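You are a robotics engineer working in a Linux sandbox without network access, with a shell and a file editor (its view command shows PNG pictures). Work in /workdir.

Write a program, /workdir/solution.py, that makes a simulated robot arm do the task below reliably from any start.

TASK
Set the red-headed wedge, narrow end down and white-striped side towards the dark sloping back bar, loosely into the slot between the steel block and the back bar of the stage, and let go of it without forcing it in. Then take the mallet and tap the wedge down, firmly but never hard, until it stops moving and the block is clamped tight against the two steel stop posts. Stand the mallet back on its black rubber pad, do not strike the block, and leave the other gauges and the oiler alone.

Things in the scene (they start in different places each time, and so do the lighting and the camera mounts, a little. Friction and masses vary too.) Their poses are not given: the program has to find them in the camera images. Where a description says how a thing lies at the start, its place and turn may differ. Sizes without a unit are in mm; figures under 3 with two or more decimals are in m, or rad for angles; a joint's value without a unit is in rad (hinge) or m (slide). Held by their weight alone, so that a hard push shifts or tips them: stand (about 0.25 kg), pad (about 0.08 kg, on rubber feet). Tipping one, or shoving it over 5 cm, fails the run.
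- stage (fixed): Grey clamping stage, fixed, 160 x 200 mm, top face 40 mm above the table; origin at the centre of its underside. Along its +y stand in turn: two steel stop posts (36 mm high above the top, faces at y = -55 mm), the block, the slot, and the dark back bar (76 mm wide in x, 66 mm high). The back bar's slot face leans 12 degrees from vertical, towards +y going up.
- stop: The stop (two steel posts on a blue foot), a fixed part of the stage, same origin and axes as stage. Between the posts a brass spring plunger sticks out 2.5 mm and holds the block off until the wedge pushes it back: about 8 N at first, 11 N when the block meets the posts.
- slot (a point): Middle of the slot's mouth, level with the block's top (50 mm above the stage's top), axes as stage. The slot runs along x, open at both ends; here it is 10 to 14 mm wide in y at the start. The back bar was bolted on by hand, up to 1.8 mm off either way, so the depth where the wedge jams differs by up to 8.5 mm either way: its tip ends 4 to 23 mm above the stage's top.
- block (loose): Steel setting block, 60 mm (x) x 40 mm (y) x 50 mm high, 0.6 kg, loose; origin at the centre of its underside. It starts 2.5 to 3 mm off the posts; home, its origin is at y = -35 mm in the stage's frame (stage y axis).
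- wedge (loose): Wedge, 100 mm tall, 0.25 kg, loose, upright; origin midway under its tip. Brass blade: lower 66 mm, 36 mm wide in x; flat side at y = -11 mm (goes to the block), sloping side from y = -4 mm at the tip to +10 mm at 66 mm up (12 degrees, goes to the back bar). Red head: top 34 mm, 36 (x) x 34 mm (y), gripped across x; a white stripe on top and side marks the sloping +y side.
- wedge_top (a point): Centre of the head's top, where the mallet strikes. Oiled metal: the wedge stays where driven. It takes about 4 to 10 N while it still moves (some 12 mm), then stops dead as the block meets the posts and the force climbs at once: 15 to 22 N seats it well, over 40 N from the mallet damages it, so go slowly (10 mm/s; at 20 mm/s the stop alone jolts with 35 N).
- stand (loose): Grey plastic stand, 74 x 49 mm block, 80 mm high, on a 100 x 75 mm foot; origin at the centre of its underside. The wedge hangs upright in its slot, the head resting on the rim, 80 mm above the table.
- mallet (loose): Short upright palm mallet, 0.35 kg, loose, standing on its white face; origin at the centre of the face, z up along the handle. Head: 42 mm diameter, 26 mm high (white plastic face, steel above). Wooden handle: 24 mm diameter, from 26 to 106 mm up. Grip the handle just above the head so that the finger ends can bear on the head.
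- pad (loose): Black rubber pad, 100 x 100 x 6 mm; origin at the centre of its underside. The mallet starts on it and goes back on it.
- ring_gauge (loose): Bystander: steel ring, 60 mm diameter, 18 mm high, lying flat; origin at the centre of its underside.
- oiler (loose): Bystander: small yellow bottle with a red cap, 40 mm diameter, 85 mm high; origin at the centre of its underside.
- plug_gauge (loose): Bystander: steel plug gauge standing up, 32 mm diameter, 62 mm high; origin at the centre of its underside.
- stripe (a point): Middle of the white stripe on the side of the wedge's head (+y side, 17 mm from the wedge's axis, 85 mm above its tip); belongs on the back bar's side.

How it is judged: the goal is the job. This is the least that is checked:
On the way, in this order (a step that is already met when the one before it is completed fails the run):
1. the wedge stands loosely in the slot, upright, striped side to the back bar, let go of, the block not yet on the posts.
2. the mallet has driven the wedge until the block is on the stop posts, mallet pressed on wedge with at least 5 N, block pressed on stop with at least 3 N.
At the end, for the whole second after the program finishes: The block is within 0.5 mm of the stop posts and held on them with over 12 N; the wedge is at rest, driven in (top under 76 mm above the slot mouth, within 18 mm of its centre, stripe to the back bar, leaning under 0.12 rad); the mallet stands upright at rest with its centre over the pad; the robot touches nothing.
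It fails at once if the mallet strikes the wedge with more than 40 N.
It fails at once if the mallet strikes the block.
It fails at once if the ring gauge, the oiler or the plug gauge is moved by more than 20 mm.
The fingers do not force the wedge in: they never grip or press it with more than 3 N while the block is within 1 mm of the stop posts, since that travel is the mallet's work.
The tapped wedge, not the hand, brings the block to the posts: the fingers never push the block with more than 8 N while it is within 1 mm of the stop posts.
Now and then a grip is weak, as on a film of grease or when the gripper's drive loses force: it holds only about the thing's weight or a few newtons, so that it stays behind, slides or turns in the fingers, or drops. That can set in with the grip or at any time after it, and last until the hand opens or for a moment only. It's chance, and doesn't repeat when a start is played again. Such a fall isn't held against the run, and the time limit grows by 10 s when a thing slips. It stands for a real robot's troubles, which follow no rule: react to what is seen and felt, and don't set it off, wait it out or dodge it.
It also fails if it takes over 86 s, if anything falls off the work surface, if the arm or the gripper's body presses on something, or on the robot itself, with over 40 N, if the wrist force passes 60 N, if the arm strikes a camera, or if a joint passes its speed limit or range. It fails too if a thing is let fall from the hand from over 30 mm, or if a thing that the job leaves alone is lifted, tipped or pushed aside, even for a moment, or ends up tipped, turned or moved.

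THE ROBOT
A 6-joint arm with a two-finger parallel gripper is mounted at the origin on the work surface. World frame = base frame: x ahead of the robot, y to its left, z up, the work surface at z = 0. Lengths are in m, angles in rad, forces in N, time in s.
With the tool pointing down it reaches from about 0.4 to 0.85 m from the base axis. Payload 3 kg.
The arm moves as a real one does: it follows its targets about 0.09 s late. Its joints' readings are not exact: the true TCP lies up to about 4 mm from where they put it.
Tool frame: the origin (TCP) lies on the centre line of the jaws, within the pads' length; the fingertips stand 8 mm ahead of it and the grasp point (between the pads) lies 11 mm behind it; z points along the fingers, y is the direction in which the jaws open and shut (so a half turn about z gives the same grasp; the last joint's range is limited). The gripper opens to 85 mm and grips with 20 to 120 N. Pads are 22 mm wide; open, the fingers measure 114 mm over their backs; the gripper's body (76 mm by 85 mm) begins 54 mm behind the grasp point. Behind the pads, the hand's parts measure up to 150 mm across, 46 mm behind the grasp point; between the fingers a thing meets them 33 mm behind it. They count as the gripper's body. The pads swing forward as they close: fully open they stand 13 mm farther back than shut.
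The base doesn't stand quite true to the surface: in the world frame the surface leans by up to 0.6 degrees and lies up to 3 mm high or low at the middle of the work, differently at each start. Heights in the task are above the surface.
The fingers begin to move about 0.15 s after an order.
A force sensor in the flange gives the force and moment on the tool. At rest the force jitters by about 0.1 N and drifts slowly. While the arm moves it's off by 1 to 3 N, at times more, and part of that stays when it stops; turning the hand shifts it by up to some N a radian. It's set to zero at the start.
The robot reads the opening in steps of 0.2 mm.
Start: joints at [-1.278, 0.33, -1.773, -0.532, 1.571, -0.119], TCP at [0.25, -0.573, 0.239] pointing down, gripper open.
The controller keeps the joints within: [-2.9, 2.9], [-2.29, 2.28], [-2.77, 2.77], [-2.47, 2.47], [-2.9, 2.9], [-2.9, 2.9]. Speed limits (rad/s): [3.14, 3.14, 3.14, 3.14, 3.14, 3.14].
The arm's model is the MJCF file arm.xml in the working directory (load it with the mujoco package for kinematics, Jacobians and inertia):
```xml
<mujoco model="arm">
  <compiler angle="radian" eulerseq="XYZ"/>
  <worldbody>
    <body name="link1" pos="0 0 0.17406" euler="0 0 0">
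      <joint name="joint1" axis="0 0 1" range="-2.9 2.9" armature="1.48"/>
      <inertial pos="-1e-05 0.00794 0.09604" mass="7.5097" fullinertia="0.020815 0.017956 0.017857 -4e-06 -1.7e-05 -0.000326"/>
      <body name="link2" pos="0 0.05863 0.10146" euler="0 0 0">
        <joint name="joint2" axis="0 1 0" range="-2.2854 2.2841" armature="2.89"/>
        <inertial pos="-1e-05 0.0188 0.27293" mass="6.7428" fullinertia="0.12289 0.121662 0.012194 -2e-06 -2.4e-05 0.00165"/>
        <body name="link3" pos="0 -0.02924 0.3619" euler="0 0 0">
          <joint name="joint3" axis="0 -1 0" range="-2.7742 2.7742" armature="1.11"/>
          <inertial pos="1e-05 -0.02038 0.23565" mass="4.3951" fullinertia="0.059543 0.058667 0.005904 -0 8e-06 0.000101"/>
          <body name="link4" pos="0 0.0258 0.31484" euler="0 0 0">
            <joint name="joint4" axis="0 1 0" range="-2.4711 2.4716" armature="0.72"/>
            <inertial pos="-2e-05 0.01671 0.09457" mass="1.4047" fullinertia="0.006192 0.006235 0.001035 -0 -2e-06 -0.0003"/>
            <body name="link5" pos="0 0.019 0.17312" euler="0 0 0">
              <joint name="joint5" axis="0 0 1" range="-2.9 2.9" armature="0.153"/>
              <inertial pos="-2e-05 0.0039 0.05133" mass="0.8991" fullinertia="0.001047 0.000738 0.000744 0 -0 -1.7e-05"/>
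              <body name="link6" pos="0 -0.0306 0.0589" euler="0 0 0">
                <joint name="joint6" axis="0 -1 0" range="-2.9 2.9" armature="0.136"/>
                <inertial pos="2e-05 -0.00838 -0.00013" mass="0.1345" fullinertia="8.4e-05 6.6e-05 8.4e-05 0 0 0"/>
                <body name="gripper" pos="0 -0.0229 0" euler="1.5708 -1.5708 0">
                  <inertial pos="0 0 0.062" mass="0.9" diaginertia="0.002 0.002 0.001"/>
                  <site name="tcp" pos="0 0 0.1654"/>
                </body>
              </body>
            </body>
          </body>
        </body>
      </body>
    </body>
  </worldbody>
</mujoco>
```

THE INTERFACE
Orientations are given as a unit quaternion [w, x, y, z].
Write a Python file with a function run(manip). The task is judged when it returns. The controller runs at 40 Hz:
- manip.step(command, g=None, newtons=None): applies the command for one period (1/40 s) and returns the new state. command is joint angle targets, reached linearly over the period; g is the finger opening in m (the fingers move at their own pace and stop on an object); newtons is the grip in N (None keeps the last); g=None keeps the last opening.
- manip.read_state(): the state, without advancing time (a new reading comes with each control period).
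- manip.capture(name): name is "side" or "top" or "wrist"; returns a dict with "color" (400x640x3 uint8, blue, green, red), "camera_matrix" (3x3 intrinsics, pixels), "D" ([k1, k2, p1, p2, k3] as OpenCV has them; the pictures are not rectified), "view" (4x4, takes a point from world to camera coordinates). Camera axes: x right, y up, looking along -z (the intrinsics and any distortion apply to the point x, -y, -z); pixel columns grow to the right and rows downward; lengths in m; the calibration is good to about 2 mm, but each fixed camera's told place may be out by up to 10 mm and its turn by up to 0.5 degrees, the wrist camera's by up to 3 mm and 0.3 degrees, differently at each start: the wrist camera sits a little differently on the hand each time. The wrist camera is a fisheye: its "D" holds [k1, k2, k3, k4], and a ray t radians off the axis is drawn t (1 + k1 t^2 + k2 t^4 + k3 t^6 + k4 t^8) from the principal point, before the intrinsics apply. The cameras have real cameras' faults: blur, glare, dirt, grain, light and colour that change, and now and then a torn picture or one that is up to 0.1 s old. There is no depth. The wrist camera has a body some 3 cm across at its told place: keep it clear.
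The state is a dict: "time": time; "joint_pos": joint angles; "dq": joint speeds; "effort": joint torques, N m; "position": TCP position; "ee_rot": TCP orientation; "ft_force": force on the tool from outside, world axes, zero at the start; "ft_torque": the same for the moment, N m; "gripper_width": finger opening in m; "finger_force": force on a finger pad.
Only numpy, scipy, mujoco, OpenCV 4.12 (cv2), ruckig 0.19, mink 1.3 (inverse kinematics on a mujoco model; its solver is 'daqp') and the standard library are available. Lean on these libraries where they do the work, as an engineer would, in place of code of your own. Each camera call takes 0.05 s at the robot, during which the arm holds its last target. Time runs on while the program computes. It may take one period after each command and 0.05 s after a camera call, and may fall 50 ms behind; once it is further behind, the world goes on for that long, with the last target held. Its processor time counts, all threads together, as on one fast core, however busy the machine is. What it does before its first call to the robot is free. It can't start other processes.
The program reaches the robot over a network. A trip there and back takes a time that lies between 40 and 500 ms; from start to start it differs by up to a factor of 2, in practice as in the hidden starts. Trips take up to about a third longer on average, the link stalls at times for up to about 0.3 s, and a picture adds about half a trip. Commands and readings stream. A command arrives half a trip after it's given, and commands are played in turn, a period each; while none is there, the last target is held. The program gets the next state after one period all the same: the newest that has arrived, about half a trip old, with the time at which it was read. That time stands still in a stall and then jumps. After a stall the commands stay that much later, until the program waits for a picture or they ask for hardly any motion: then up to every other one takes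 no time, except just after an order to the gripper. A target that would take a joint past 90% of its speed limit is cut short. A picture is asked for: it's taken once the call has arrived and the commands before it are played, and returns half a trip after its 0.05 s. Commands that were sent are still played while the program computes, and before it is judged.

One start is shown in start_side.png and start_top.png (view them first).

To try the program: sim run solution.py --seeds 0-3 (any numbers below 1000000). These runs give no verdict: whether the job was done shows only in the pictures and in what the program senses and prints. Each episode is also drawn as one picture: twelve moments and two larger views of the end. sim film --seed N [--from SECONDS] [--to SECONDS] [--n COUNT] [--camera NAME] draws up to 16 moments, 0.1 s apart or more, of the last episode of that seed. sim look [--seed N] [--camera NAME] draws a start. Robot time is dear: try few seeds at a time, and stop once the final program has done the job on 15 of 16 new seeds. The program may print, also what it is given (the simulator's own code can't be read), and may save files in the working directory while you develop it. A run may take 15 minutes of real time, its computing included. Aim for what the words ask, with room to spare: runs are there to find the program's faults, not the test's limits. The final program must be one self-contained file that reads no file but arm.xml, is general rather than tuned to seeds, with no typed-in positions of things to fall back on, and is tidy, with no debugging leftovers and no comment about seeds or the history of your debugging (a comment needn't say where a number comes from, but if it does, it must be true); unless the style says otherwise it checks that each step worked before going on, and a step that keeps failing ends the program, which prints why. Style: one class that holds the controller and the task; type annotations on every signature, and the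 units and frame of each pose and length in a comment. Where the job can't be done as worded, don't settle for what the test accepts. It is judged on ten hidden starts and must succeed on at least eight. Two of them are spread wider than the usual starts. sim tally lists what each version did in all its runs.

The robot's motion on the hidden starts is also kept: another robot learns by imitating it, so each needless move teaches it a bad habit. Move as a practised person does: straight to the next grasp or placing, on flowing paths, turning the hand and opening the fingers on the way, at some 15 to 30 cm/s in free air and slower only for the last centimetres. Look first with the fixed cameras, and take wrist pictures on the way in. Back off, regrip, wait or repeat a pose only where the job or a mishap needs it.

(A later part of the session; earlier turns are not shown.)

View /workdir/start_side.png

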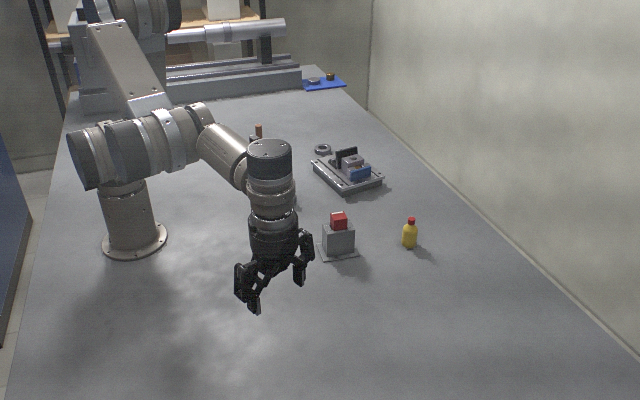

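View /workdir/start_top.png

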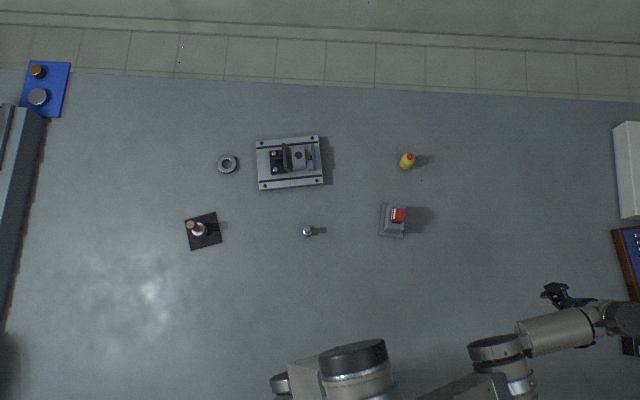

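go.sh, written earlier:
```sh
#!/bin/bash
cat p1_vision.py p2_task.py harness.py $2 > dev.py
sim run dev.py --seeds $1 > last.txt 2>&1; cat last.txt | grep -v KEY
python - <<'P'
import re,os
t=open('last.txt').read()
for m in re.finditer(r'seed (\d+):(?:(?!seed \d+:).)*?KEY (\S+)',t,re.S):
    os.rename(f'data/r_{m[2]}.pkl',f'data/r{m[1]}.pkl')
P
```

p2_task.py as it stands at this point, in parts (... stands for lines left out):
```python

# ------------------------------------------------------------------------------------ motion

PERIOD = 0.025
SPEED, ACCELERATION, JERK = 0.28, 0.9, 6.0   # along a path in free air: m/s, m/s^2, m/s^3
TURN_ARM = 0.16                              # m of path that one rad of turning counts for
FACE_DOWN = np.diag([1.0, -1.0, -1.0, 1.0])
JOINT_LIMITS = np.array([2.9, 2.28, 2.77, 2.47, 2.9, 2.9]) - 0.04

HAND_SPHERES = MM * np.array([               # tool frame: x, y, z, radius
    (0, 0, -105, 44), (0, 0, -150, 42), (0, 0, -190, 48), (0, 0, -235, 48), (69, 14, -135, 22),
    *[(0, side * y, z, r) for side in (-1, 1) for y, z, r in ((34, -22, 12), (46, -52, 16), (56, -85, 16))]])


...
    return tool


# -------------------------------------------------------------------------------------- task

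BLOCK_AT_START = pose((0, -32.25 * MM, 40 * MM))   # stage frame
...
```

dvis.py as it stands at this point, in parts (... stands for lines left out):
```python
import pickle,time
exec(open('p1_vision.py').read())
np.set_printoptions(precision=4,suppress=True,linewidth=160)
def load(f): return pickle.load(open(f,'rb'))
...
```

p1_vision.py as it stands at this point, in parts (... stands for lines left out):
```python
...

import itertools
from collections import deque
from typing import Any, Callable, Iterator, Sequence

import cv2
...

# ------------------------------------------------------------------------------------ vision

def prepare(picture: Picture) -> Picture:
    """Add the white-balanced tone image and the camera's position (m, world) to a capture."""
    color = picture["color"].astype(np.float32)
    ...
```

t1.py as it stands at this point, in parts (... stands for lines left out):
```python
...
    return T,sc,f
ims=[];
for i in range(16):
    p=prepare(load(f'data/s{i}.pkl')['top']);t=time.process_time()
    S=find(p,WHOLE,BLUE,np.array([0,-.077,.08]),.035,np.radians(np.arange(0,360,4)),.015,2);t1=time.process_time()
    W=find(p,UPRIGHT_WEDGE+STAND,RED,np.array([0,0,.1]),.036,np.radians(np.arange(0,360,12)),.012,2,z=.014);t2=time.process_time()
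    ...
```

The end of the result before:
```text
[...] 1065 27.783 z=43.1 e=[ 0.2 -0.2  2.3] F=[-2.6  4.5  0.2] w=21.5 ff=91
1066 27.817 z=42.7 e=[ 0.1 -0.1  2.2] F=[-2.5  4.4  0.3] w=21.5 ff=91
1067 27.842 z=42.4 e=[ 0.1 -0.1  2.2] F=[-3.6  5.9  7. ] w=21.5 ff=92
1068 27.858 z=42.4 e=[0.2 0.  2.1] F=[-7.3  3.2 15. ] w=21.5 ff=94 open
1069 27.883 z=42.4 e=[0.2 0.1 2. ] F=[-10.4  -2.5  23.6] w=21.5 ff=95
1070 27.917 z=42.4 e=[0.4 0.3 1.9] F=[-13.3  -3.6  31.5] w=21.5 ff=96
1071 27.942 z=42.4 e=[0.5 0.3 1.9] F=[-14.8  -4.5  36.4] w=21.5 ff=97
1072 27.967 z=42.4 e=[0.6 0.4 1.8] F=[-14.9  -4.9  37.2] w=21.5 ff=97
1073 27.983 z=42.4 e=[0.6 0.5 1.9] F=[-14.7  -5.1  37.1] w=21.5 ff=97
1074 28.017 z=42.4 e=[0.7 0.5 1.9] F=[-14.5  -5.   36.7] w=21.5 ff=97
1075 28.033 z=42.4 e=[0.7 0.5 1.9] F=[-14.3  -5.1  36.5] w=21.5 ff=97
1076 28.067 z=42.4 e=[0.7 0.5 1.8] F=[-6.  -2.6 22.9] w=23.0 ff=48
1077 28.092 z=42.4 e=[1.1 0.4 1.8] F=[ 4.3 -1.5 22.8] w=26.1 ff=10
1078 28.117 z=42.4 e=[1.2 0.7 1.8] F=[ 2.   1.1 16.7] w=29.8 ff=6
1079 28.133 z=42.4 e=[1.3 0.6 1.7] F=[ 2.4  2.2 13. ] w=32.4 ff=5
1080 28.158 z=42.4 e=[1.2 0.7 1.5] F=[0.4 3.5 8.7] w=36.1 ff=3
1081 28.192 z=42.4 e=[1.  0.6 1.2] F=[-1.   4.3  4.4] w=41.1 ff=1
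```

```bash
cd /workdir; python - <<'E'
s=open('p2_task.py').read()
head=s[:s.index('# -------------------------------------------------------------------------------------- task')]
head=head.replace('''PERIOD = 0.025
''','''PERIOD = 0.025                               # s
''').replace('''JOINT_LIMITS = np.array([2.9, 2.28, 2.77, 2.47, 2.9, 2.9]) - 0.04
''','''JOINT_LIMITS = np.array([2.9, 2.28, 2.77, 2.47, 2.9, 2.9]) - 0.1
MOST_LEAN = np.radians(64)                   # of the tool from straight down; the wrist is singular at 90 degrees
''').replace("for y, z, r in ((34, -22, 12), (46, -52, 16), (56, -85, 16))]])","\n      for y, z, r in ((32, -3, 9), (34, -22, 12), (46, -52, 16), (56, -85, 16))]])").replace("(-1, 1) \n","(-1, 1)\n")
head+='''def lean_of(tool: Array) -> float:
    """Angle (rad) of a tool pose from pointing straight down."""
    return angle_between(-UP, tool[:3, 2])


def at_height(frame: Array, height: float) -> Array:
    """The pose moved vertically to a height (m, world)."""
    return shifted(frame, (height - frame[2, 3]) * UP)


def stand_off(grasp: Array) -> Array:
    """The tool pose on the way in to a grasp from which the wrist camera looks at the thing."""
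    return shifted(grasp, -0.055 * grasp[:3, 2] + 0.06 * np.sin(lean_of(grasp)) * UP)


def circle(count: int) -> Array:
    """Evenly spaced angles (rad) round a full turn."""
    return np.linspace(-np.pi, np.pi, count, endpoint=False)


'''
open('p2_motion.py','w').write(head)
E
cat > p3_task.py <<'E'
# ---------------------------------------------------------------------------- grips and rests

BLOCK_AT_START = pose((0, -32.25 * MM, 40 * MM))   # block pose, stage frame
WEDGE_IN_SLOT = pose((0, -1.25 * MM, 66 * MM))     # wedge pose at its middling loose depth, stage frame
MOUTH, BAR_TOP = 90 * MM, 106 * MM                 # stage frame z of the block's top and the back bar's
WEDGE_TOP = np.array([0, 0, 100 * MM])             # wedge frame
PAD_TOP = 6 * MM                                   # pad frame z
HEAD_GAP = 5 * MM                                  # finger ends above the mallet's head: covers the camera's error
CARRY_HEIGHT = 0.14                                # m, world z of a carried thing's low end: above all loose things

WHOLE_STAGE = [*STAGE, *placed(BLOCK, BLOCK_AT_START), *BACK_BAR]
OPENING = {"wedge": 0.066, "mallet": 0.056}        # m, fingers on the way in and out
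WIDTH = {"wedge": 0.035, "mallet": 0.023}          # m, fingers when they hold the thing
MARK = {"wedge": (RED, np.array([0, 0, 0.083])),   # most telling paint and its middle (m, the thing's frame)
        "mallet": (WOOD, np.array([0, 0, 0.066]))}
LYING = {                                          # poses on a level surface at z = 0
    "wedge": [pose((0, 0, 18 * MM), (0, np.pi / 2, 0)), pose((0, 0, 18 * MM), (0, -np.pi / 2, 0)),
              pose((0, 0, 11 * MM), (np.radians(85), 0, 0)), pose((0, 0, -4 * MM), (np.radians(-72.5), 0, 0))],
    "mallet": [pose((0, 0, 21 * MM), (np.pi / 2, 0, 0))]}


def is_upright(frame: Array) -> bool:
    return angle_between(frame[:3, 2], UP) < 0.35


def model_of(name: str, frame: Array) -> list[Solid]:
    """The solids of the wedge or the mallet, as it looks at a pose."""
    return MALLET if name == "mallet" else UPRIGHT_WEDGE if is_upright(frame) else WEDGE


def wedge_grips() -> Iterator[tuple[Array, float]]:
    """Tool poses on the wedge's head (wedge frame), each with a cost for being unusual.

    The usual one is from the top across x with the camera on the flat side, where it sees the tip and the
    block. The others serve a wedge that has fallen over.
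    """
    for side, cost in (((0, -1, 0), 0.0), ((0, 1, 0), 4.0), ((1, 0, 0), 6.0), ((-1, 0, 0), 6.0)):
        for tilt in np.radians([0, 30, -30, 45, -45, 60, -60, 90, -90]):
            approach = np.sin(tilt) * np.array(side) - np.cos(tilt) * UP
            tcp = MARK["wedge"][1] + (3 * MM if tilt == 0 else -2 * MM) * approach
            yield tool_in(approach, np.cos(tilt) * np.array(side) + np.sin(tilt) * UP, tcp), cost + 2 * abs(tilt)


def mallet_grips(first_side: float) -> Iterator[tuple[Array, float]]:
    """Tool poses on the handle (mallet frame) from 12 sides starting at `first_side` (rad), each with a cost.

    The handle is longer than the hand is deep, so the hand comes in aslant and the handle passes beside
    its body. That brings a corner of each finger end down to just above the head.
    """
    for side, tilt in itertools.product(first_side + circle(12), np.radians([45, 60, 90])):
        ahead = np.array([np.cos(side), np.sin(side), 0])
        approach = np.sin(tilt) * ahead - np.cos(tilt) * UP
        tcp = (26 * MM + HEAD_GAP + 11 * MM * np.sin(tilt) + 8 * MM * np.cos(tilt)) * UP
        yield tool_in(approach, UP, tcp), 4 * tilt
        yield tool_in(approach, -UP, tcp), 4 * tilt + 4


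# -------------------------------------------------------------------------------------- task

class Setback(Exception):
    """A step did not work; the message says why."""


class WedgeTask:
    """The arm's controller and the job it does."""

    def __init__(self, manip: Any) -> None:
        self.manip = manip
        self.arm = mink.Configuration(mujoco.MjModel.from_xml_path("arm.xml"))
        self.tcp_task = mink.FrameTask("tcp", "site", position_cost=1.0, orientation_cost=0.3, lm_damping=1e-2)
        self.state: dict[str, Any] = manip.read_state()
        self.joints = np.array(self.state["joint_pos"])   # rad, last commanded
        self.target = self.tool()                         # tool pose, last commanded
        self.forces: deque[Array] = deque([np.array(self.state["ft_force"])], maxlen=6)   # N, world axes
        self.backlog = 0.0                                # commands queued up by stalls of the link
        self.picture_time = np.inf                        # s, quickest picture so far: gauges the link's delay
        self.poses: dict[str, Array] = {}                 # last known pose of each thing
        self.homes: dict[str, Array] = {}                 # poses at which wedge and mallet were first gripped
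        self.gauges: list[Solid] = []                     # world frame
        self.lost: set[str] = set()                       # things whose pose has to be found anew
        self.held: str | None = None
        self.grip = np.eye(4)                             # tool pose in the held thing's frame

    # ---- the job

    def run(self) -> None:
        for goal, step in (("find the parts", self.survey), ("set the wedge", self.set_wedge),
                           ("drive the wedge", self.drive_wedge), ("put the mallet back", self.return_mallet)):
            for _ in range(5):
                try:
                    step()
                    break
                except Setback as setback:
                    print(f"{self.state['time']:.1f} s: trying to {goal}: {setback}")
            else:
                print(f"Stopped: could not {goal}.")
                return
        print("Done: the wedge is driven home and the mallet is back on its pad.")

    def survey(self) -> None:
        """Find everything roughly with a fixed camera: the top one, and the side one for what that misses."""
        wanted = {   # solids, telling paint, its place (m, own frame) and size (m), own height (m), yaws (rad)
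            "stage": (WHOLE_STAGE, BLUE, (0, -0.077, 0.076), 0.025, 0.0, circle(90)),
            "wedge": (UPRIGHT_WEDGE + STAND, RED, WEDGE_TOP, 0.036, 0.014, circle(30)),
            "pad": (PAD, DARK, (0, 0, PAD_TOP), 0.08, 0.0, circle(15) / 4),
            "oiler": (OILER, YELLOW, (0, 0, 0.04), 0.04, 0.0, [0.0])}
        for camera in ("top", "side"):
            picture = self.look(camera)
            for name, (part, paint, mark, size, height, yaws) in wanted.items():
                if name not in self.poses:
                    rest = pose(height * UP)
                    best = (rest, 0.0)
                    for spot in spots(picture, paint, height + mark[2], size, 4):
                        guesses = turned(shifted(rest, spot - apply(rest, mark)), mark, yaws)
                        start = search(picture, part, guesses, 0.02)[0]
                        best = max(best, fit(picture, part, start, ON_TABLE), key=lambda found: found[1])
                        if best[1] > 0.8:
                            break
                    if best[1] > 0.55:
                        self.poses[name] = best[0]
            if camera == "top":
                overview = picture
            if all(name in self.poses for name in wanted):
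                break
        else:
            raise Setback("cannot see the " + ", ".join(name for name in wanted if name not in self.poses))
        pad = self.poses["pad"]
        self.poses["mallet"] = search(overview, MALLET, [pose(apply(pad, PAD_TOP * UP))], 0.04, placed(PAD, pad))[0]
        self.poses["stand"] = self.poses["wedge"]
        self.gauges = self.find_gauges(overview)

    def set_wedge(self) -> None:
        """Stand the wedge loosely in the slot and let go of it."""
        if "wedge" in self.lost:
            self.find_again("wedge")
        if self.held is None:
            if self.wedge_is_set():
                return
            self.pick_up("wedge", [self.poses["stage"] @ WEDGE_IN_SLOT])
        self.travel(self.poses["stage"] @ at_height(WEDGE_IN_SLOT, BAR_TOP + 0.03) @ self.grip, CARRY_HEIGHT)
        picture = self.look("wrist")
        wedge = self.measure_grip(picture)
        self.lower_into_slot(self.measure_slot(picture, wedge))
        self.let_go()
        self.move(shifted(self.target, 0.055 * UP))
        self.measure("wedge", np.arange(-0.03, 0.025, 0.004))
        if not self.wedge_is_set():
            raise Setback("the wedge does not stand upright in the slot")

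    def drive_wedge(self) -> None:
        """Tap the wedge down with the mallet until a tap no longer moves it."""
        top = apply(self.poses["wedge"], WEDGE_TOP)
        strike = self.bring_mallet(top, 0.04)
        zero = self.force(6)
        self.move(shifted(strike, 8 * MM * UP), speed=0.12, end_speed=0.01)
        stroke = self.tap(zero, 14.0, 0.01, top[2])
        height = stroke[-1, 0]
        # The friction shows in the force under which the wedge slid; only what comes on top of that clamps the block.
        sliding = stroke[stroke[:, 0] > height + 1.2 * MM, 1][-4:].mean()
        firm = float(np.clip(sliding + 15, 21, 26))
        for _ in range(5):
            self.move(shifted(self.target, 4 * MM * UP))
            stroke = self.tap(zero, firm - 4, 0.004, top[2])
            sunk, height = height - stroke[-1, 0], stroke[-1, 0]
            print('DBG tap',sliding,firm,stroke[:,1].max(),sunk*1000,(top[2]-height)*1000)
            if sunk < 1.0 * MM and stroke[:, 1].max() > firm - 4:
                break
        else:
            raise Setback("the wedge keeps giving way")
        self.poses["wedge"] = shifted(self.poses["wedge"], min(height - top[2], 0) * UP)
        if height > apply(self.poses["stage"], (MOUTH + 0.08) * UP)[2]:
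            raise Setback("the wedge has jammed too high")

    def return_mallet(self) -> None:
        """Stand the mallet on its pad and withdraw."""
        if "mallet" in self.lost:
            self.find_again("mallet")
        if self.held is None and self.mallet_is_back():
            return
        self.stand_mallet_on_pad()
        if not self.mallet_is_back():
            raise Setback("the mallet does not stand on its pad")

    # ---- the wedge

    def wedge_is_set(self) -> bool:
        wedge = np.linalg.inv(self.poses["stage"]) @ self.poses["wedge"]   # stage frame
        top = apply(wedge, WEDGE_TOP)
        return bool(angle_between(wedge[:3, 2], UP) < 0.11 and wedge[1, 1] > 0.9
                    and np.hypot(*top[:2]) < 0.016 and wedge[2, 3] < MOUTH - 6 * MM)

    def lower_into_slot(self, slot: Array) -> None:
        """Feel the held wedge down until both sides of the slot carry it.

        `slot` is the wedge's pose (world) with its flat side on the block and its tip at stage frame z = 0.
        """
        zero = self.force(6)

        def tool_at(gap: float, tip: float) -> Array:
            """Tool pose for a gap (m) between wedge and block and a tip height (m, stage frame)."""
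            return slot @ pose((0, gap, tip)) @ self.grip

        aim = 3 * MM   # entry gap: midway in the funnel between the block's edge and the back bar's
        start = MOUTH + 5 * MM if lean_of(tool_at(0, 0)) < 0.2 else BAR_TOP + 5 * MM
        for _ in range(4):
            self.move(tool_at(aim, BAR_TOP + 0.012), tool_at(aim, start), speed=0.12, end_speed=0.012)
            tip, give = start, 0.0
            while tip > 50 * MM:
                _, sideways, upward = (self.force(2) - zero) @ slot[:3, :3]
                if upward > 2.5 + 0.5 * max(-sideways, 0) or upward > 7:
                    break
                if self.ready():
                    tip -= self.pace() * PERIOD * np.interp(tip / MM, (76, 80, 85, 88), (0.012, 0.025, 0.025, 0.014))
                    give += PERIOD * MM * (sideways - np.clip(sideways, -1.2, 1.2))
                self.step(tool_at(np.interp(tip, (MOUTH - 14 * MM, MOUTH - 4 * MM), (aim - 2 * MM, aim)) + give, tip))
                if self.has_slipped():
                    self.lose()
            print('DBG insert tip',round(tip*1000,1),'give',round(give*1000,1),(self.force(2) - zero) @ slot[:3, :3])
            if tip < MOUTH - 8 * MM:
                return
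            aim += -5 * MM if tip > BAR_TOP - 7 * MM else 3 * MM   # it met the back bar's top, or the block's
            start = tip + 7 * MM
            self.move(shifted(self.target, 8 * MM * UP))
        raise Setback("the wedge's tip does not find the slot")

    # ---- the mallet

    def mallet_is_back(self) -> bool:
        mallet = np.linalg.inv(self.poses["pad"]) @ self.poses["mallet"]   # pad frame
        return bool(angle_between(mallet[:3, 2], UP) < 0.1 and np.abs(mallet[:2, 3]).max() < 0.034)

    def bring_mallet(self, spot: Array, gap: float) -> Array:
        """Hold the mallet upright, `gap` (m) above a spot (m, world); the tool pose that sets its face on the spot."""
        if "mallet" in self.lost:
            self.find_again("mallet")
        if self.held is None:
            self.pick_up("mallet", [pose(spot, yaw * UP) for yaw in circle(12)])
        tool = self.choose([([pose(spot, yaw * UP) @ self.grip], 0.0) for yaw in self.held_yaw() + circle(12)])[0]
        wedge_top = apply(self.poses["wedge"], WEDGE_TOP)[2]
        self.travel(shifted(tool, gap * UP), wedge_top + 0.05)
        self.measure_grip(self.look("wrist"))
        tool = pose(spot, self.held_yaw() * UP) @ self.grip
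        if lean_of(tool) > MOST_LEAN + 0.15:
            raise Setback("the mallet has turned too far in the fingers")
        self.poses["mallet"] = tool @ np.linalg.inv(self.grip)
        return tool

    def held_yaw(self) -> float:
        """Yaw (rad, world) of the held thing if it were set upright the shortest way."""
        thing = self.target @ np.linalg.inv(self.grip)
        return float(np.arctan2(thing[1, 0] - thing[0, 1], thing[0, 0] + thing[1, 1]))

    def tap(self, zero: Array, force: float, speed: float, wedge_top: float) -> Array:
        """Lower the mallet at `speed` (m/s) until it meets `force` (N, counted from `zero`), and let it come to rest.

        Gives up well below `wedge_top` (m, world z). Returns rows of face height (m, world z) and force (N).
        """
        face = np.linalg.inv(self.grip)
        stroke: list[tuple[float, float]] = []
        touch, resting = -np.inf, 0   # face height (m) at first contact; periods since the force was met
        while resting < 9:
            height, push = (self.tool() @ face)[2, 3], (self.force(1) - zero)[2]
            stroke.append((height, push))
            if push > 2.5:
                touch = max(touch, height)
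            if self.has_slipped():
                self.lose()
            if height < wedge_top - 0.035:
                self.move(shifted(self.target, 0.05 * UP))
                raise Setback("the mallet finds no resistance")
            resting += resting > 0 or push > force
            near_the_stop = height < touch - 4 * MM
            advance = 0.0 if resting or not self.ready() else min(speed, 0.005) if near_the_stop else speed
            self.step(shifted(self.target, -advance * self.pace() * PERIOD * UP))
        return np.array(stroke)

    def stand_mallet_on_pad(self) -> None:
        pad = self.poses["pad"]
        home = apply(np.linalg.inv(pad), self.homes["mallet"][:3, 3])   # pad frame
        rest = self.bring_mallet(apply(pad, (*np.clip(home[:2], -0.012, 0.012), PAD_TOP)), 0.06)
        self.set_down(rest)
        self.move(shifted(self.target, 0.3 * (stand_off(self.target) - self.target)[:3, 3]), stand_off(self.target))
        self.measure("mallet")

    # ---- gripping

    def pick_up(self, name: str, destinations: Sequence[Array]) -> None:
        """Grip a thing so that it can be brought to one of some poses (world)."""
        thing = self.poses[name]
        if name == "wedge":
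            grips = list(wedge_grips())
        else:
            down = -UP @ thing[:3, :3]
            grips = list(mallet_grips(0.0 if is_upright(thing) else float(np.arctan2(down[1], down[0]))))
        grips = [(grip, cost) for grip, cost in grips
                 if abs((thing @ grip)[2, 1]) < 0.35 and lean_of(thing @ grip) < MOST_LEAN]
        try:
            grasp = self.choose([([thing @ grip, place @ grip], cost) for grip, cost in grips
                                 for place in destinations], name)[0]
        except Setback:
            if is_upright(thing):
                raise
            self.turn_round(name, grips)
            return self.pick_up(name, destinations)
        self.take(name, grasp)

    def take(self, name: str, grasp: Array) -> None:
        """Go to a grasp (tool pose), correcting it by a wrist picture on the way in, and close the fingers."""
        expected = self.poses[name]
        self.step(opening=OPENING[name])
        self.travel(stand_off(grasp), self.free_height(grasp))
        self.measure(name)
        thing = self.poses[name]
        grip = np.linalg.inv(expected) @ grasp
        grasp = thing @ grip
        if name not in self.homes:
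            self.homes[name] = thing
            if name == "wedge":   # the fixed camera's error is much the same for everything it saw
                error = (thing - expected)[:3, 3] * (1, 1, 0)
                self.poses = {key: shifted(frame, error) for key, frame in self.poses.items()}
                self.poses.update(wedge=thing, stand=thing)
                self.gauges = placed(self.gauges, pose(error))
        self.move(shifted(grasp, 0.55 * (stand_off(grasp) - grasp)[:3, 3]), grasp, speed=0.16)
        self.step(opening=0.0, newtons=30 if name == "wedge" and is_upright(thing) else 55)
        widths: deque[float] = deque([np.inf], maxlen=4)
        for _ in range(60):
            self.step()
            widths.append(self.state["gripper_width"])
            if widths[-1] < OPENING[name] - 4 * MM and widths[0] - widths[-1] < 0.3 * MM:
                break
        if abs(widths[-1] - WIDTH[name]) > 4 * MM:
            self.let_go(name)
            self.move(stand_off(self.target))
            raise Setback(f"the fingers closed to {widths[-1] / MM:.0f} mm, which is not the {name}")
        self.held, self.grip = name, np.linalg.inv(thing) @ self.tool()

    def turn_round(self, name: str, grips: Sequence[tuple[Array, float]]) -> None:
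        """Lay a fallen thing down again with its low end towards the base, from where the arm can raise it."""
        thing = self.poses[name]
        axis, inward = thing[:3, 2], -thing[:3, 3]
        turn = np.arctan2(inward[1], inward[0]) - np.arctan2(-axis[1], -axis[0])
        layings = turned(thing, MARK[name][1], turn + np.array([0, -0.6, 0.6, -1.2, 1.2]))
        grasp, release = self.choose([([thing @ grip, laid @ grip], 0.0) for grip, _ in grips for laid in layings
                                      if lean_of(thing @ grip) < 0.4], name)
        self.take(name, grasp)
        release = shifted(release, (self.target - grasp)[:3, 3])
        self.move(shifted(self.target, 0.03 * UP), shifted(release, 0.03 * UP), shifted(release, 0.02 * UP))
        self.settle()
        self.set_down(release)
        self.move(shifted(self.target, 0.08 * UP))

    def set_down(self, rest: Array) -> None:
        """Lower the held thing to about a tool pose until it is felt to stand, and let go."""
        zero = self.force(6)
        self.move(shifted(rest, 0.02 * UP), shifted(rest, 4 * MM * UP), speed=0.15, end_speed=0.006)
        while (self.force(1) - zero)[2] < 2.5 and self.target[2, 3] > rest[2, 3] - 5 * MM:
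            self.step(shifted(self.target, -0.006 * self.pace() * PERIOD * self.ready() * UP))
        self.let_go()

    def let_go(self, name: str | None = None) -> None:
        """Open the fingers clear of the held thing, or of the named one that they failed to hold."""
        if self.held is not None:
            name, self.held = self.held, None
            self.poses[name] = self.tool() @ np.linalg.inv(self.grip)
        self.step(opening=OPENING[name])
        for _ in range(60):
            if self.state["gripper_width"] > WIDTH[name] + 8 * MM:
                return
            self.step()
        raise Setback("the fingers do not open")

    def has_slipped(self) -> bool:
        return self.held is not None and self.state["gripper_width"] < WIDTH[self.held] - 8 * MM

    def lose(self) -> None:
        """Give up the thing that has left the fingers."""
        name, self.held = self.held, None
        self.lost.add(name)
        self.move(at_height(self.target, max(self.target[2, 3], 0.2)))
        self.let_go(name)
        raise Setback(f"the {name} slipped out of the fingers")

    # ---- seeing

    def look(self, camera: str) -> Picture:
        """A picture taken with the arm at rest, with the tool's pose and the hand's solids (world) added."""
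        self.settle()
        asked = self.state["time"]
        picture = prepare(self.manip.capture(camera))
        self.state, self.backlog = self.manip.read_state(), 0.0
        self.picture_time = min(self.picture_time, self.state["time"] - asked)
        tool = self.tool()
        return {**picture, "tool": tool, "hand": placed(hand_solids(self.state["gripper_width"]), tool)}

    def scenery(self, without: str | None = None) -> list[Solid]:
        """Solids (world) of all things at known places, but for one."""
        parts = {"stage": WHOLE_STAGE, "stand": STAND, "pad": PAD, "oiler": OILER, "wedge": WEDGE, "mallet": MALLET}
        return [solid for name, part in parts.items() if name not in (without, self.held, *self.lost)
                for solid in placed(part, self.poses[name])]

    def background(self, picture: Picture, name: str, place: Array) -> list[Solid]:
        """The hand and the solids (world) near a place (m, world) that may hide or set off the named thing."""
        return picture["hand"] + [solid for solid in self.scenery(name)
                                  if np.linalg.norm((solid[0].mean(axis=0) - place)[:2]) < 0.13]

    def find_gauges(self, picture: Picture) -> list[Solid]:
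        """Keep-out cylinders (world) round the two gauges: the sharpest details away from all known things."""
        grid, tones = ground_map(picture, 0.02)
        detail = cv2.GaussianBlur(np.abs(tones[..., 0] - cv2.GaussianBlur(tones[..., 0], (0, 0), 3)), (0, 0), 4)
        for name, half_x, half_y in (("stage", 0.105, 0.125), ("stand", 0.07, 0.07), ("pad", 0.075, 0.075),
                                     ("oiler", 0.045, 0.045)):
            local = np.abs(apply(np.linalg.inv(self.poses[name]), grid))
            detail[(local[..., 0] < half_x) & (local[..., 1] < half_y)] *= -1
        return [rod(*place[:2] / MM, 30, (0, 62), GREY) for place in peaks(grid, np.abs(detail) * (detail > 0), 3)]

    def measure(self, name: str, heights: Vector = (0.0,)) -> None:
        """Update the pose of a thing near its expected one from the wrist camera, trying some height errors (m)."""
        for _ in range(2):
            picture = self.look("wrist")
            thing = self.poses[name]
            upright = is_upright(thing)
            spread = np.array([0.01, 0.01, 0.003, 0.004, 0.004, 0.1] if upright else [0.01, 0.01, 0.005, 0.1, 0.1, 0.1])
            if name == "wedge" and upright and "wedge" in self.homes:
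                spread[3:5] = 0.04
            if name == "mallet" and upright and np.linalg.norm((thing - self.poses["pad"])[:2, 3]) < 0.05:
                thing, spread[2] = self.measure_pad(picture), 0.7 * MM
            part, others = model_of(name, thing), self.background(picture, name, thing[:3, 3])
            yaws = (0.0,) if name == "mallet" and upright else (0.0, -0.12, 0.12)
            guesses = [shifted(guess, z * UP) for guess in turned(thing, MARK[name][1], yaws) for z in heights]
            start = search(picture, part, guesses, 0.03 if len(heights) == 1 else 0.008, others)[0]
            found, quality = fit(picture, part, start, spread, others)
            print('DBG measure',name,_sh(found),round(quality,2))
            if quality > 0.4:
                self.poses[name] = found if name == "wedge" or not upright else pose(found[:3, 3])
                return
        self.lost.add(name)
        raise Setback(f"the {name} is not where it was expected")

    def measure_pad(self, picture: Picture) -> Array:
        """Update the pad's pose from a wrist picture; the expected pose of the mallet that stands on it."""
        pad, mallet = self.poses["pad"], self.poses["mallet"]
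        others = picture["hand"] + placed(masked(MALLET), mallet)
        start = search(picture, PAD, turned(pad, (0, 0, 0), (0, -0.04, 0.04)), 0.025, others)[0]
        mallet = shifted(mallet, (start - pad)[:3, 3])
        found, quality = fit(picture, PAD, start, (0.01, 0.01, 0.004, 0.005, 0.005, 0.1),
                             picture["hand"] + placed(masked(MALLET), mallet))
        print('DBG pad',_sh(found),round(quality,2))
        if quality > 0.5:
            self.poses["pad"] = found
        return at_height(mallet, self.poses["pad"][2, 3] + PAD_TOP)

    def measure_grip(self, picture: Picture) -> Array:
        """Update the grip from a wrist picture, since the thing may have slid or turned; its pose (world)."""
        if self.has_slipped():
            self.lose()
        tool = picture["tool"]
        thing = tool @ np.linalg.inv(self.grip)
        part, others = model_of(self.held, thing), self.background(picture, self.held, thing[:3, 3])
        slides = np.arange(-0.027 if self.held == "wedge" else -0.06, 0.007, 0.003)   # m, along the thing's axis
        guesses = [tool @ pose(rotvec=(0, turn, 0)) @ np.linalg.inv(self.grip) @ pose(slide * UP)
                   for turn in (0, -0.08, 0.08, -0.16, 0.16, -0.24, 0.24) for slide in slides]
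        spread = (0.003, 0.003, 0.003, 0.005, 0.05, 0.005)
        found, quality = fit(picture, part, thing, spread, others, tool)
        moved, moved_quality = fit(picture, part, search(picture, part, guesses, 0.003, others)[0], spread, others, tool)
        print('DBG grip',self.held,_sh(np.linalg.inv(thing)@found),round(quality,2),_sh(np.linalg.inv(thing)@moved),round(moved_quality,2))
        if moved_quality > quality + 0.08:
            found, quality = moved, moved_quality
        if quality < 0.3:
            raise Setback(f"cannot make out the {self.held} in the fingers")
        self.grip = np.linalg.inv(found) @ tool
        return found

    def measure_slot(self, picture: Picture, wedge: Array) -> Array:
        """Update the stage's pose from a wrist picture that also shows the held wedge at pose `wedge`.

        Returns the wedge's pose (world) with its flat side on the block and its tip at stage frame z = 0.
        """
        cover = picture["hand"] + placed(masked(WEDGE), wedge)
        start = search(picture, WHOLE_STAGE, turned(self.poses["stage"], (0, 0, 0), (0, -0.02, 0.02)), 0.02, cover)[0]
        stage, quality = fit(picture, STAGE, start, (0.01, 0.01, 0.004, 0.005, 0.005, 0.05),
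                             cover + placed(masked(WHOLE_STAGE[len(STAGE):]), start))
        if quality < 0.45:
            raise Setback("cannot make out the stage")
        self.poses["stage"] = stage
        block = fit(picture, BLOCK, stage @ BLOCK_AT_START, (0.004, 0.001, 1e-4, 1e-4, 1e-4, 0.005),
                    cover + placed(STAGE + BACK_BAR, stage), stage)[0]
        print('DBG slot',_sh(stage),round(quality,2),_sh(np.linalg.inv(stage)@block))
        return stage @ pose((0, apply(np.linalg.inv(stage), block[:3, 3])[1] + 31 * MM, 0))

    def find_again(self, name: str) -> None:
        """Find a thing that has slipped or fallen: where it came from, in the slot, or lying about."""
        for _ in range(16):   # let it come to rest
            self.step()
        paint, mark = MARK[name]
        stage = self.poses["stage"]
        for camera in ("wrist", "top", "side"):
            picture = self.look(camera)
            groups = [[self.homes.get(name, self.poses[name])]]
            if name == "wedge":
                groups.append([shifted(stage @ WEDGE_IN_SLOT, z * UP) for z in np.arange(-0.02, 0.012, 0.005)])
            for spot in spots(picture, paint, 0.025, 0.03, 3):
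                ray = spot - picture["eye"]
                for floor in (0.0, 0.04):   # the table, the stage's top
                    for rest in LYING[name] + [np.eye(4)] * (name == "mallet"):
                        rest = shifted(rest, floor * UP)
                        middle = apply(rest, mark)
                        place = spot + ray * (middle[2] - spot[2]) / ray[2]
                        on_stage = np.all(np.abs(apply(np.linalg.inv(stage), place)[:2]) < (0.085, 0.105))
                        if on_stage == (floor > 0):
                            groups.append(turned(shifted(rest, place - middle), mark,
                                                 (0.0,) if is_upright(rest) else circle(30)))
            found = []
            for guesses in groups:
                part, others = model_of(name, guesses[0]), self.background(picture, name, guesses[0][:3, 3])
                found.append((*search(picture, part, guesses, 0.02, others), part, others))
            start, score, part, others = max(found, key=lambda result: result[1])
            tilt = 0.03 if is_upright(start) else 0.1
            thing, quality = fit(picture, part, start, (0.01, 0.01, 0.004, tilt, tilt, 0.1), others)
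            print('DBG again',camera,_sh(thing),round(score,2),round(quality,2),np.sort([f[1] for f in found])[::-1][:4].round(2))
            if score > 0.35 and quality > 0.55:
                self.poses[name] = pose(thing[:3, 3]) if name == "mallet" and is_upright(thing) else thing
                self.lost.discard(name)
                return
        bearing = np.arctan2(self.target[1, 3], self.target[0, 3])
        self.move(at_height(pose(rotvec=(0.45 if bearing < 0 else -0.45) * UP) @ self.target, 0.27))
        raise Setback(f"cannot find the {name}")

    # ---- planning

    def solve(self, tool: Array, seed: Array, rounds: int) -> Array:
        """Joint angles (rad) for a tool pose, by inverse kinematics from `seed` (rad)."""
        self.arm.update(seed)
        self.tcp_task.set_target(mink.SE3.from_matrix(tool))
        for _ in range(rounds):
            self.arm.integrate_inplace(mink.solve_ik(self.arm, [self.tcp_task], 1.0, "daqp", damping=1e-6), 1.0)
        return self.arm.q.copy()

    def crowding(self, tool: Array, obstacles: Sequence[Solid]) -> float:
        """A cost for coming near obstacles (world) or the table at a tool pose; infinite if it cannot be taken."""
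        if lean_of(tool) > MOST_LEAN:
            return np.inf
        joints, here, there = self.joints, to_coordinates(self.target), to_coordinates(tool)
        for share in (0.25, 0.5, 0.75, 1.0):
            joints = self.solve(to_pose(here + share * (there - here)), joints, 4 if share == 1 else 2)
        if np.linalg.norm(self.tcp_task.compute_error(self.arm)) > MM or np.any(np.abs(joints) > JOINT_LIMITS):
            return np.inf
        fourth, fifth = self.arm.data.body("link4"), self.arm.data.body("link5")
        axle = fourth.xmat.reshape(3, 3)[:, 1]
        centres = np.vstack([apply(tool, HAND_SPHERES[:, :3]), fifth.xpos, (fourth.xpos + fifth.xpos) / 2,
                             fourth.xpos + 0.03 * axle, fourth.xpos - 0.06 * axle])
        radii = np.concatenate([HAND_SPHERES[:, 3], (0.05, 0.05, 0.062, 0.062)])
        distances = [(centres @ planes[:, :3].T + planes[:, 3]).max(axis=1) for _, planes, _ in obstacles]
        gaps = np.min([centres[:, 2], *distances], axis=0) - radii
        return np.inf if gaps.min() < MM else float(np.maximum(1 - gaps / 0.04, 0).sum() * 2)

    def choose(self, options: Sequence[tuple[list[Array], float]], gripping: str | None = None) -> list[Array]:
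        """Of several series of tool poses, each with a cost of its own, the one with least turning and most room."""
        def turning(option: tuple[list[Array], float]) -> float:
            series = np.array([to_coordinates(tool)[3:] for tool in (self.target, *option[0])])
            return float(np.linalg.norm(np.diff(series, axis=0), axis=1).sum()) + option[1]

        obstacles = self.scenery(gripping) + self.gauges
        known: dict[bytes, float] = {}
        best, least = None, np.inf
        for cost, tools in sorted(((turning(option), option[0]) for option in options), key=lambda pair: pair[0]):
            for tool in tools:
                if cost < least:
                    if tool.tobytes() not in known:
                        known[tool.tobytes()] = self.crowding(tool, obstacles)
                    cost += known[tool.tobytes()]
            if cost < least:
                best, least = tools, cost
        print('DBG choose',len(options),len(known),round(least,2),best and [np.degrees(to_coordinates(t)[3:]).round() for t in best])
        if best is None:
            raise Setback("there is no room for the hand")
        return best

    def free_height(self, goal: Array) -> float:
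        """TCP height (m, world) at which the empty hand can cross to a tool pose over everything on the way."""
        start, way = self.target[:2, 3], (goal - self.target)[:2, 3]
        if np.linalg.norm(way) < 0.07:
            return 0.0
        corners = np.vstack([solid[0] for solid in self.scenery()])
        along = np.clip((corners[:, :2] - start) @ way / (way @ way), 0, 1)
        near = np.linalg.norm(corners[:, :2] - start - along[:, None] * way, axis=1) < 0.12
        return float(corners[near, 2].max(initial=0.07)) + 0.035

    # ---- moving

    def tool(self) -> Array:
        """The tool's pose as last read."""
        return pose(self.state["position"], Rotation.from_quat(self.state["ee_rot"], scalar_first=True).as_rotvec())

    def force(self, samples: int) -> Array:
        """Mean of the latest force readings (N, world axes)."""
        return np.mean(list(self.forces)[-samples:], axis=0)

    def ready(self) -> bool:
        """Whether the link is up to date, so that it is safe to press on."""
        return self.backlog < 1.5

    def pace(self) -> float:
        """Share of the usual speed for feeling a contact: less on a slow link."""
        return min(1.0, 0.2 / (self.picture_time + 0.04))

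    def step(self, target: Array | None = None, opening: float | None = None, newtons: float | None = None) -> None:
        """One control period towards a tool pose (None holds), with a finger opening (m) and grip (N) if given."""
        holding = target is None or np.array_equal(target, self.target)
        if not holding:
            self.target, self.joints = target, self.solve(target, self.joints, 2)
        read_at, self.state = self.state["time"], self.manip.step(self.joints, opening, newtons)
        if self.state["time"] == read_at:
            self.backlog += 1
        else:
            self.forces.append(np.array(self.state["ft_force"]))
        if holding:   # the robot skips every other command that asks for no motion until it has caught up
            self.backlog = max(self.backlog - 0.5, 0)

    def settle(self) -> None:
        """Hold until the arm has caught up with its target."""
        for _ in range(60):
            if np.linalg.norm(self.state["position"] - self.target[:3, 3]) < 3 * MM \
                    and np.abs(self.state["dq"]).max() < 0.035:
                return
            self.step()

    def travel(self, goal: Array, floor: float) -> None:
        """Cross to a tool pose with the TCP, or the origin of the held thing, no lower than `floor` (m, world z)."""
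        if self.held is not None:
            floor += self.grip[2, 3]
        if np.linalg.norm((goal - self.target)[:2, 3]) < 0.03 and goal[:3, 2] @ self.target[:3, 2] > 0.95:
            floor = max(goal[2, 3], self.target[2, 3])
        ends = [at_height(tool, floor) for tool in (self.target, goal) if tool[2, 3] < floor - 5 * MM]
        self.move(*ends, goal)

    def move(self, *tools: Array, speed: float = SPEED, end_speed: float = 0.0) -> None:
        """Flow through tool poses at up to `speed` (m/s), ending at `end_speed`; brake if the held thing is lost."""
        path = rounded(np.array([to_coordinates(tool) for tool in (self.target, *tools)]), 0.07)
        lengths = path_lengths(path)
        if lengths[-1] < 0.5 * MM:
            return
        timer, goal, now = ruckig.Ruckig(1, PERIOD), ruckig.InputParameter(1), ruckig.OutputParameter(1)
        goal.current_position, goal.target_position, goal.target_velocity = [0.0], [lengths[-1]], [end_speed]
        goal.max_velocity, goal.max_acceleration, goal.max_jerk = [speed], [ACCELERATION], [JERK]
        result = ruckig.Result.Working
        while result == ruckig.Result.Working:
            if self.has_slipped():
                goal.control_interface, goal.target_velocity = ruckig.ControlInterface.Velocity, [0.0]
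            result = timer.update(goal, now)
            now.pass_to_input(goal)
            self.step(to_pose(np.array([np.interp(now.new_position[0], lengths, column) for column in path.T])))
        if self.has_slipped():
            self.lose()


def run(manip: Any) -> None:
    WedgeTask(manip).run()
E
python - <<'E'
s=open('p1_vision.py').read()
s=s.replace('''def prepare(''','''ON_TABLE = (0.01, 0.01, 1e-4, 1e-4, 1e-4, 0.1)   # doubt (m, rad; see fit) in the pose of a thing that stands level


def prepare(''',1).replace("Any, Callable, Iterator","Any, Iterator")
open('p1_vision.py','w').write(s)
s=open('harness.py').read()
s=s.replace("_run=run\n","""_run=run
np.set_printoptions(suppress=True,precision=2,linewidth=200)
def _sh(T): return np.r_[T[:3,3]*1000,Rotation.from_matrix(T[:3,:3]).as_euler('xyz',degrees=True)].round(1)
_TRACE=('take','lower_into_slot','tap','set_down','let_go','lose','find_again','travel','turn_round')
""")
open('harness.py','w').write(s)
E
sed -i 's/p2_task.py/p2_motion.py p3_task.py/' go.sh; rm p2_task.py
cat > t4.py <<'E'
exec(open('dvis.py').read());exec(open('p2_motion.py').read());exec(open('p3_task.py').read())
class Fake:
    def __init__(s,d): s.d=d;s.n=[]
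    def read_state(s): return s.d['s']
    def step(s,*a): return s.d['s']
    def capture(s,n): s.n.append(n);return s.d[n]
ims=[]
for i in range(16):
    d=load(f'data/s{i}.pkl');f=Fake(d);T=WedgeTask(f);t=time.process_time();T.survey();t=time.process_time()-t
    print(i,f.n,round(t,2),*[f"{k}{show(v)[[0,1,5]]}" for k,v in T.poses.items() if k!='stand'])
    im=d['top']['color'].copy();p=prepare(d['top'])
    for g in T.gauges: cv2.circle(im,project(p,g[0].mean(0)).astype(int).tolist(),12,(0,255,0))
    ims.append(im[60:340,110:560])
tile(ims,4)
E
python t4.py
```

View /workdir/pics/m.png

```text
0 ['top'] 0.29 stage[703.1 -89.4 -19.8] wedge[610.3 227.1 -14.2] pad[ 412.6 -228.1   -3.7] oiler[738.9 236.3   0. ] mallet[ 420.6 -228.1    0. ]
1 ['top'] 0.22 stage[646.  -27.2  17.9] wedge[ 510.2 -348.3   -1.8] pad[476.2 367.2 -10.8] oiler[695.1 255.9  -0.2] mallet[471.8 362.8   0. ]
2 ['top'] 0.23 stage[553.6 -15.3 -16.6] wedge[488.4 305.1   3.5] pad[ 379.3 -394.8  -14.8] oiler[ 698.  -280.2   -0.4] mallet[ 366.  -399.2    0. ]
3 ['top'] 0.21 stage[ 570.8 -119.6    3.4] wedge[ 463.7 -378.5   21.5] pad[406.  377.7  -9.3] oiler[723.1 226.3   0.1] mallet[414.9 391.    0. ]
4 ['top'] 0.2 stage[546.  115.3 -17.1] wedge[ 396.8 -162.5   -3. ] pad[486.9 367.    4.3] oiler[ 648.9 -259.6   -0.5] mallet[495.8 367.    0. ]
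5 ['top'] 0.23 stage[609.6  29.7  -9.2] wedge[467.3 288.3  13.3] pad[ 547.1 -302.1  -20.6] oiler[678.8 271.9   0.4] mallet[ 551.6 -302.1    0. ]
6 ['top'] 0.22 stage[ 691.4 -123.7   -4.8] wedge[526.9 171.1  13.8] pad[ 496.3 -288.7   -2.8] oiler[ 660.3 -273.8   -0.1] mallet[ 514.1 -306.5    0. ]
7 ['top'] 0.29 stage[505.   48.4 -10.8] wedge[ 357.2 -285.     1.5] pad[610.4 268.2  22.4] oiler[727.8 314.6   0.3] mallet[619.3 281.5   0. ]
8 ['top'] 0.23 stage[574.7 -14.   11.4] wedge[ 433.3 -365.5   -1.6] pad[455.8 302.6   6.8] oiler[690.9 224.3  -0.1] mallet[463.8 314.6   0. ]
9 ['top'] 0.24 stage[687.1 -61.7  11. ] wedge[532.7 258.6  13.6] pad[ 463.  -250.4   10.8] oiler[693.2 263.9   0.6] mallet[ 463.  -250.4    0. ]
10 ['top'] 0.2 stage[602.6  -8.8 -14.4] wedge[ 466.3 -259.    21.4] pad[475.6 211.   18.5] oiler[719.3 286.    0.1] mallet[462.2 219.9   0. ]
11 ['top'] 0.21 stage[612.  -38.  -18.7] wedge[ 526.4 -336.9   12. ] pad[396.1 407.9   2.4] oiler[ 685.2 -249.4   -0. ] mallet[378.4 421.2   0. ]
12 ['top'] 0.28 stage[605.7 101.7 -13.1] wedge[494.9 363.6  -1.6] pad[ 451.3 -194.1  -14.7] oiler[670.7 267.4   0.5] mallet[ 438.  -202.9    0. ]
13 ['top'] 0.21 stage[653.9 103.9  -9.6] wedge[515.8 344.2  -3.2] pad[ 463.4 -181.7   -0.2] oiler[ 687.5 -267.3   -0.4] mallet[ 472.3 -190.6    0. ]
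14 ['top'] 0.29 stage[654.   41.1  14.9] wedge[ 532.1 -226.6   -1. ] pad[528.7 288.4  -8.7] oiler[681.3 253.2   0.7] mallet[515.4 284.    0. ]
15 ['top'] 0.22 stage[567.3 -78.2 -18.2] wedge[ 442.9 -380.6   20.1] pad[445.3 399.8  20.4] oiler[641.1 269.5   0.1] mallet[458.7 386.5   0. ]
```

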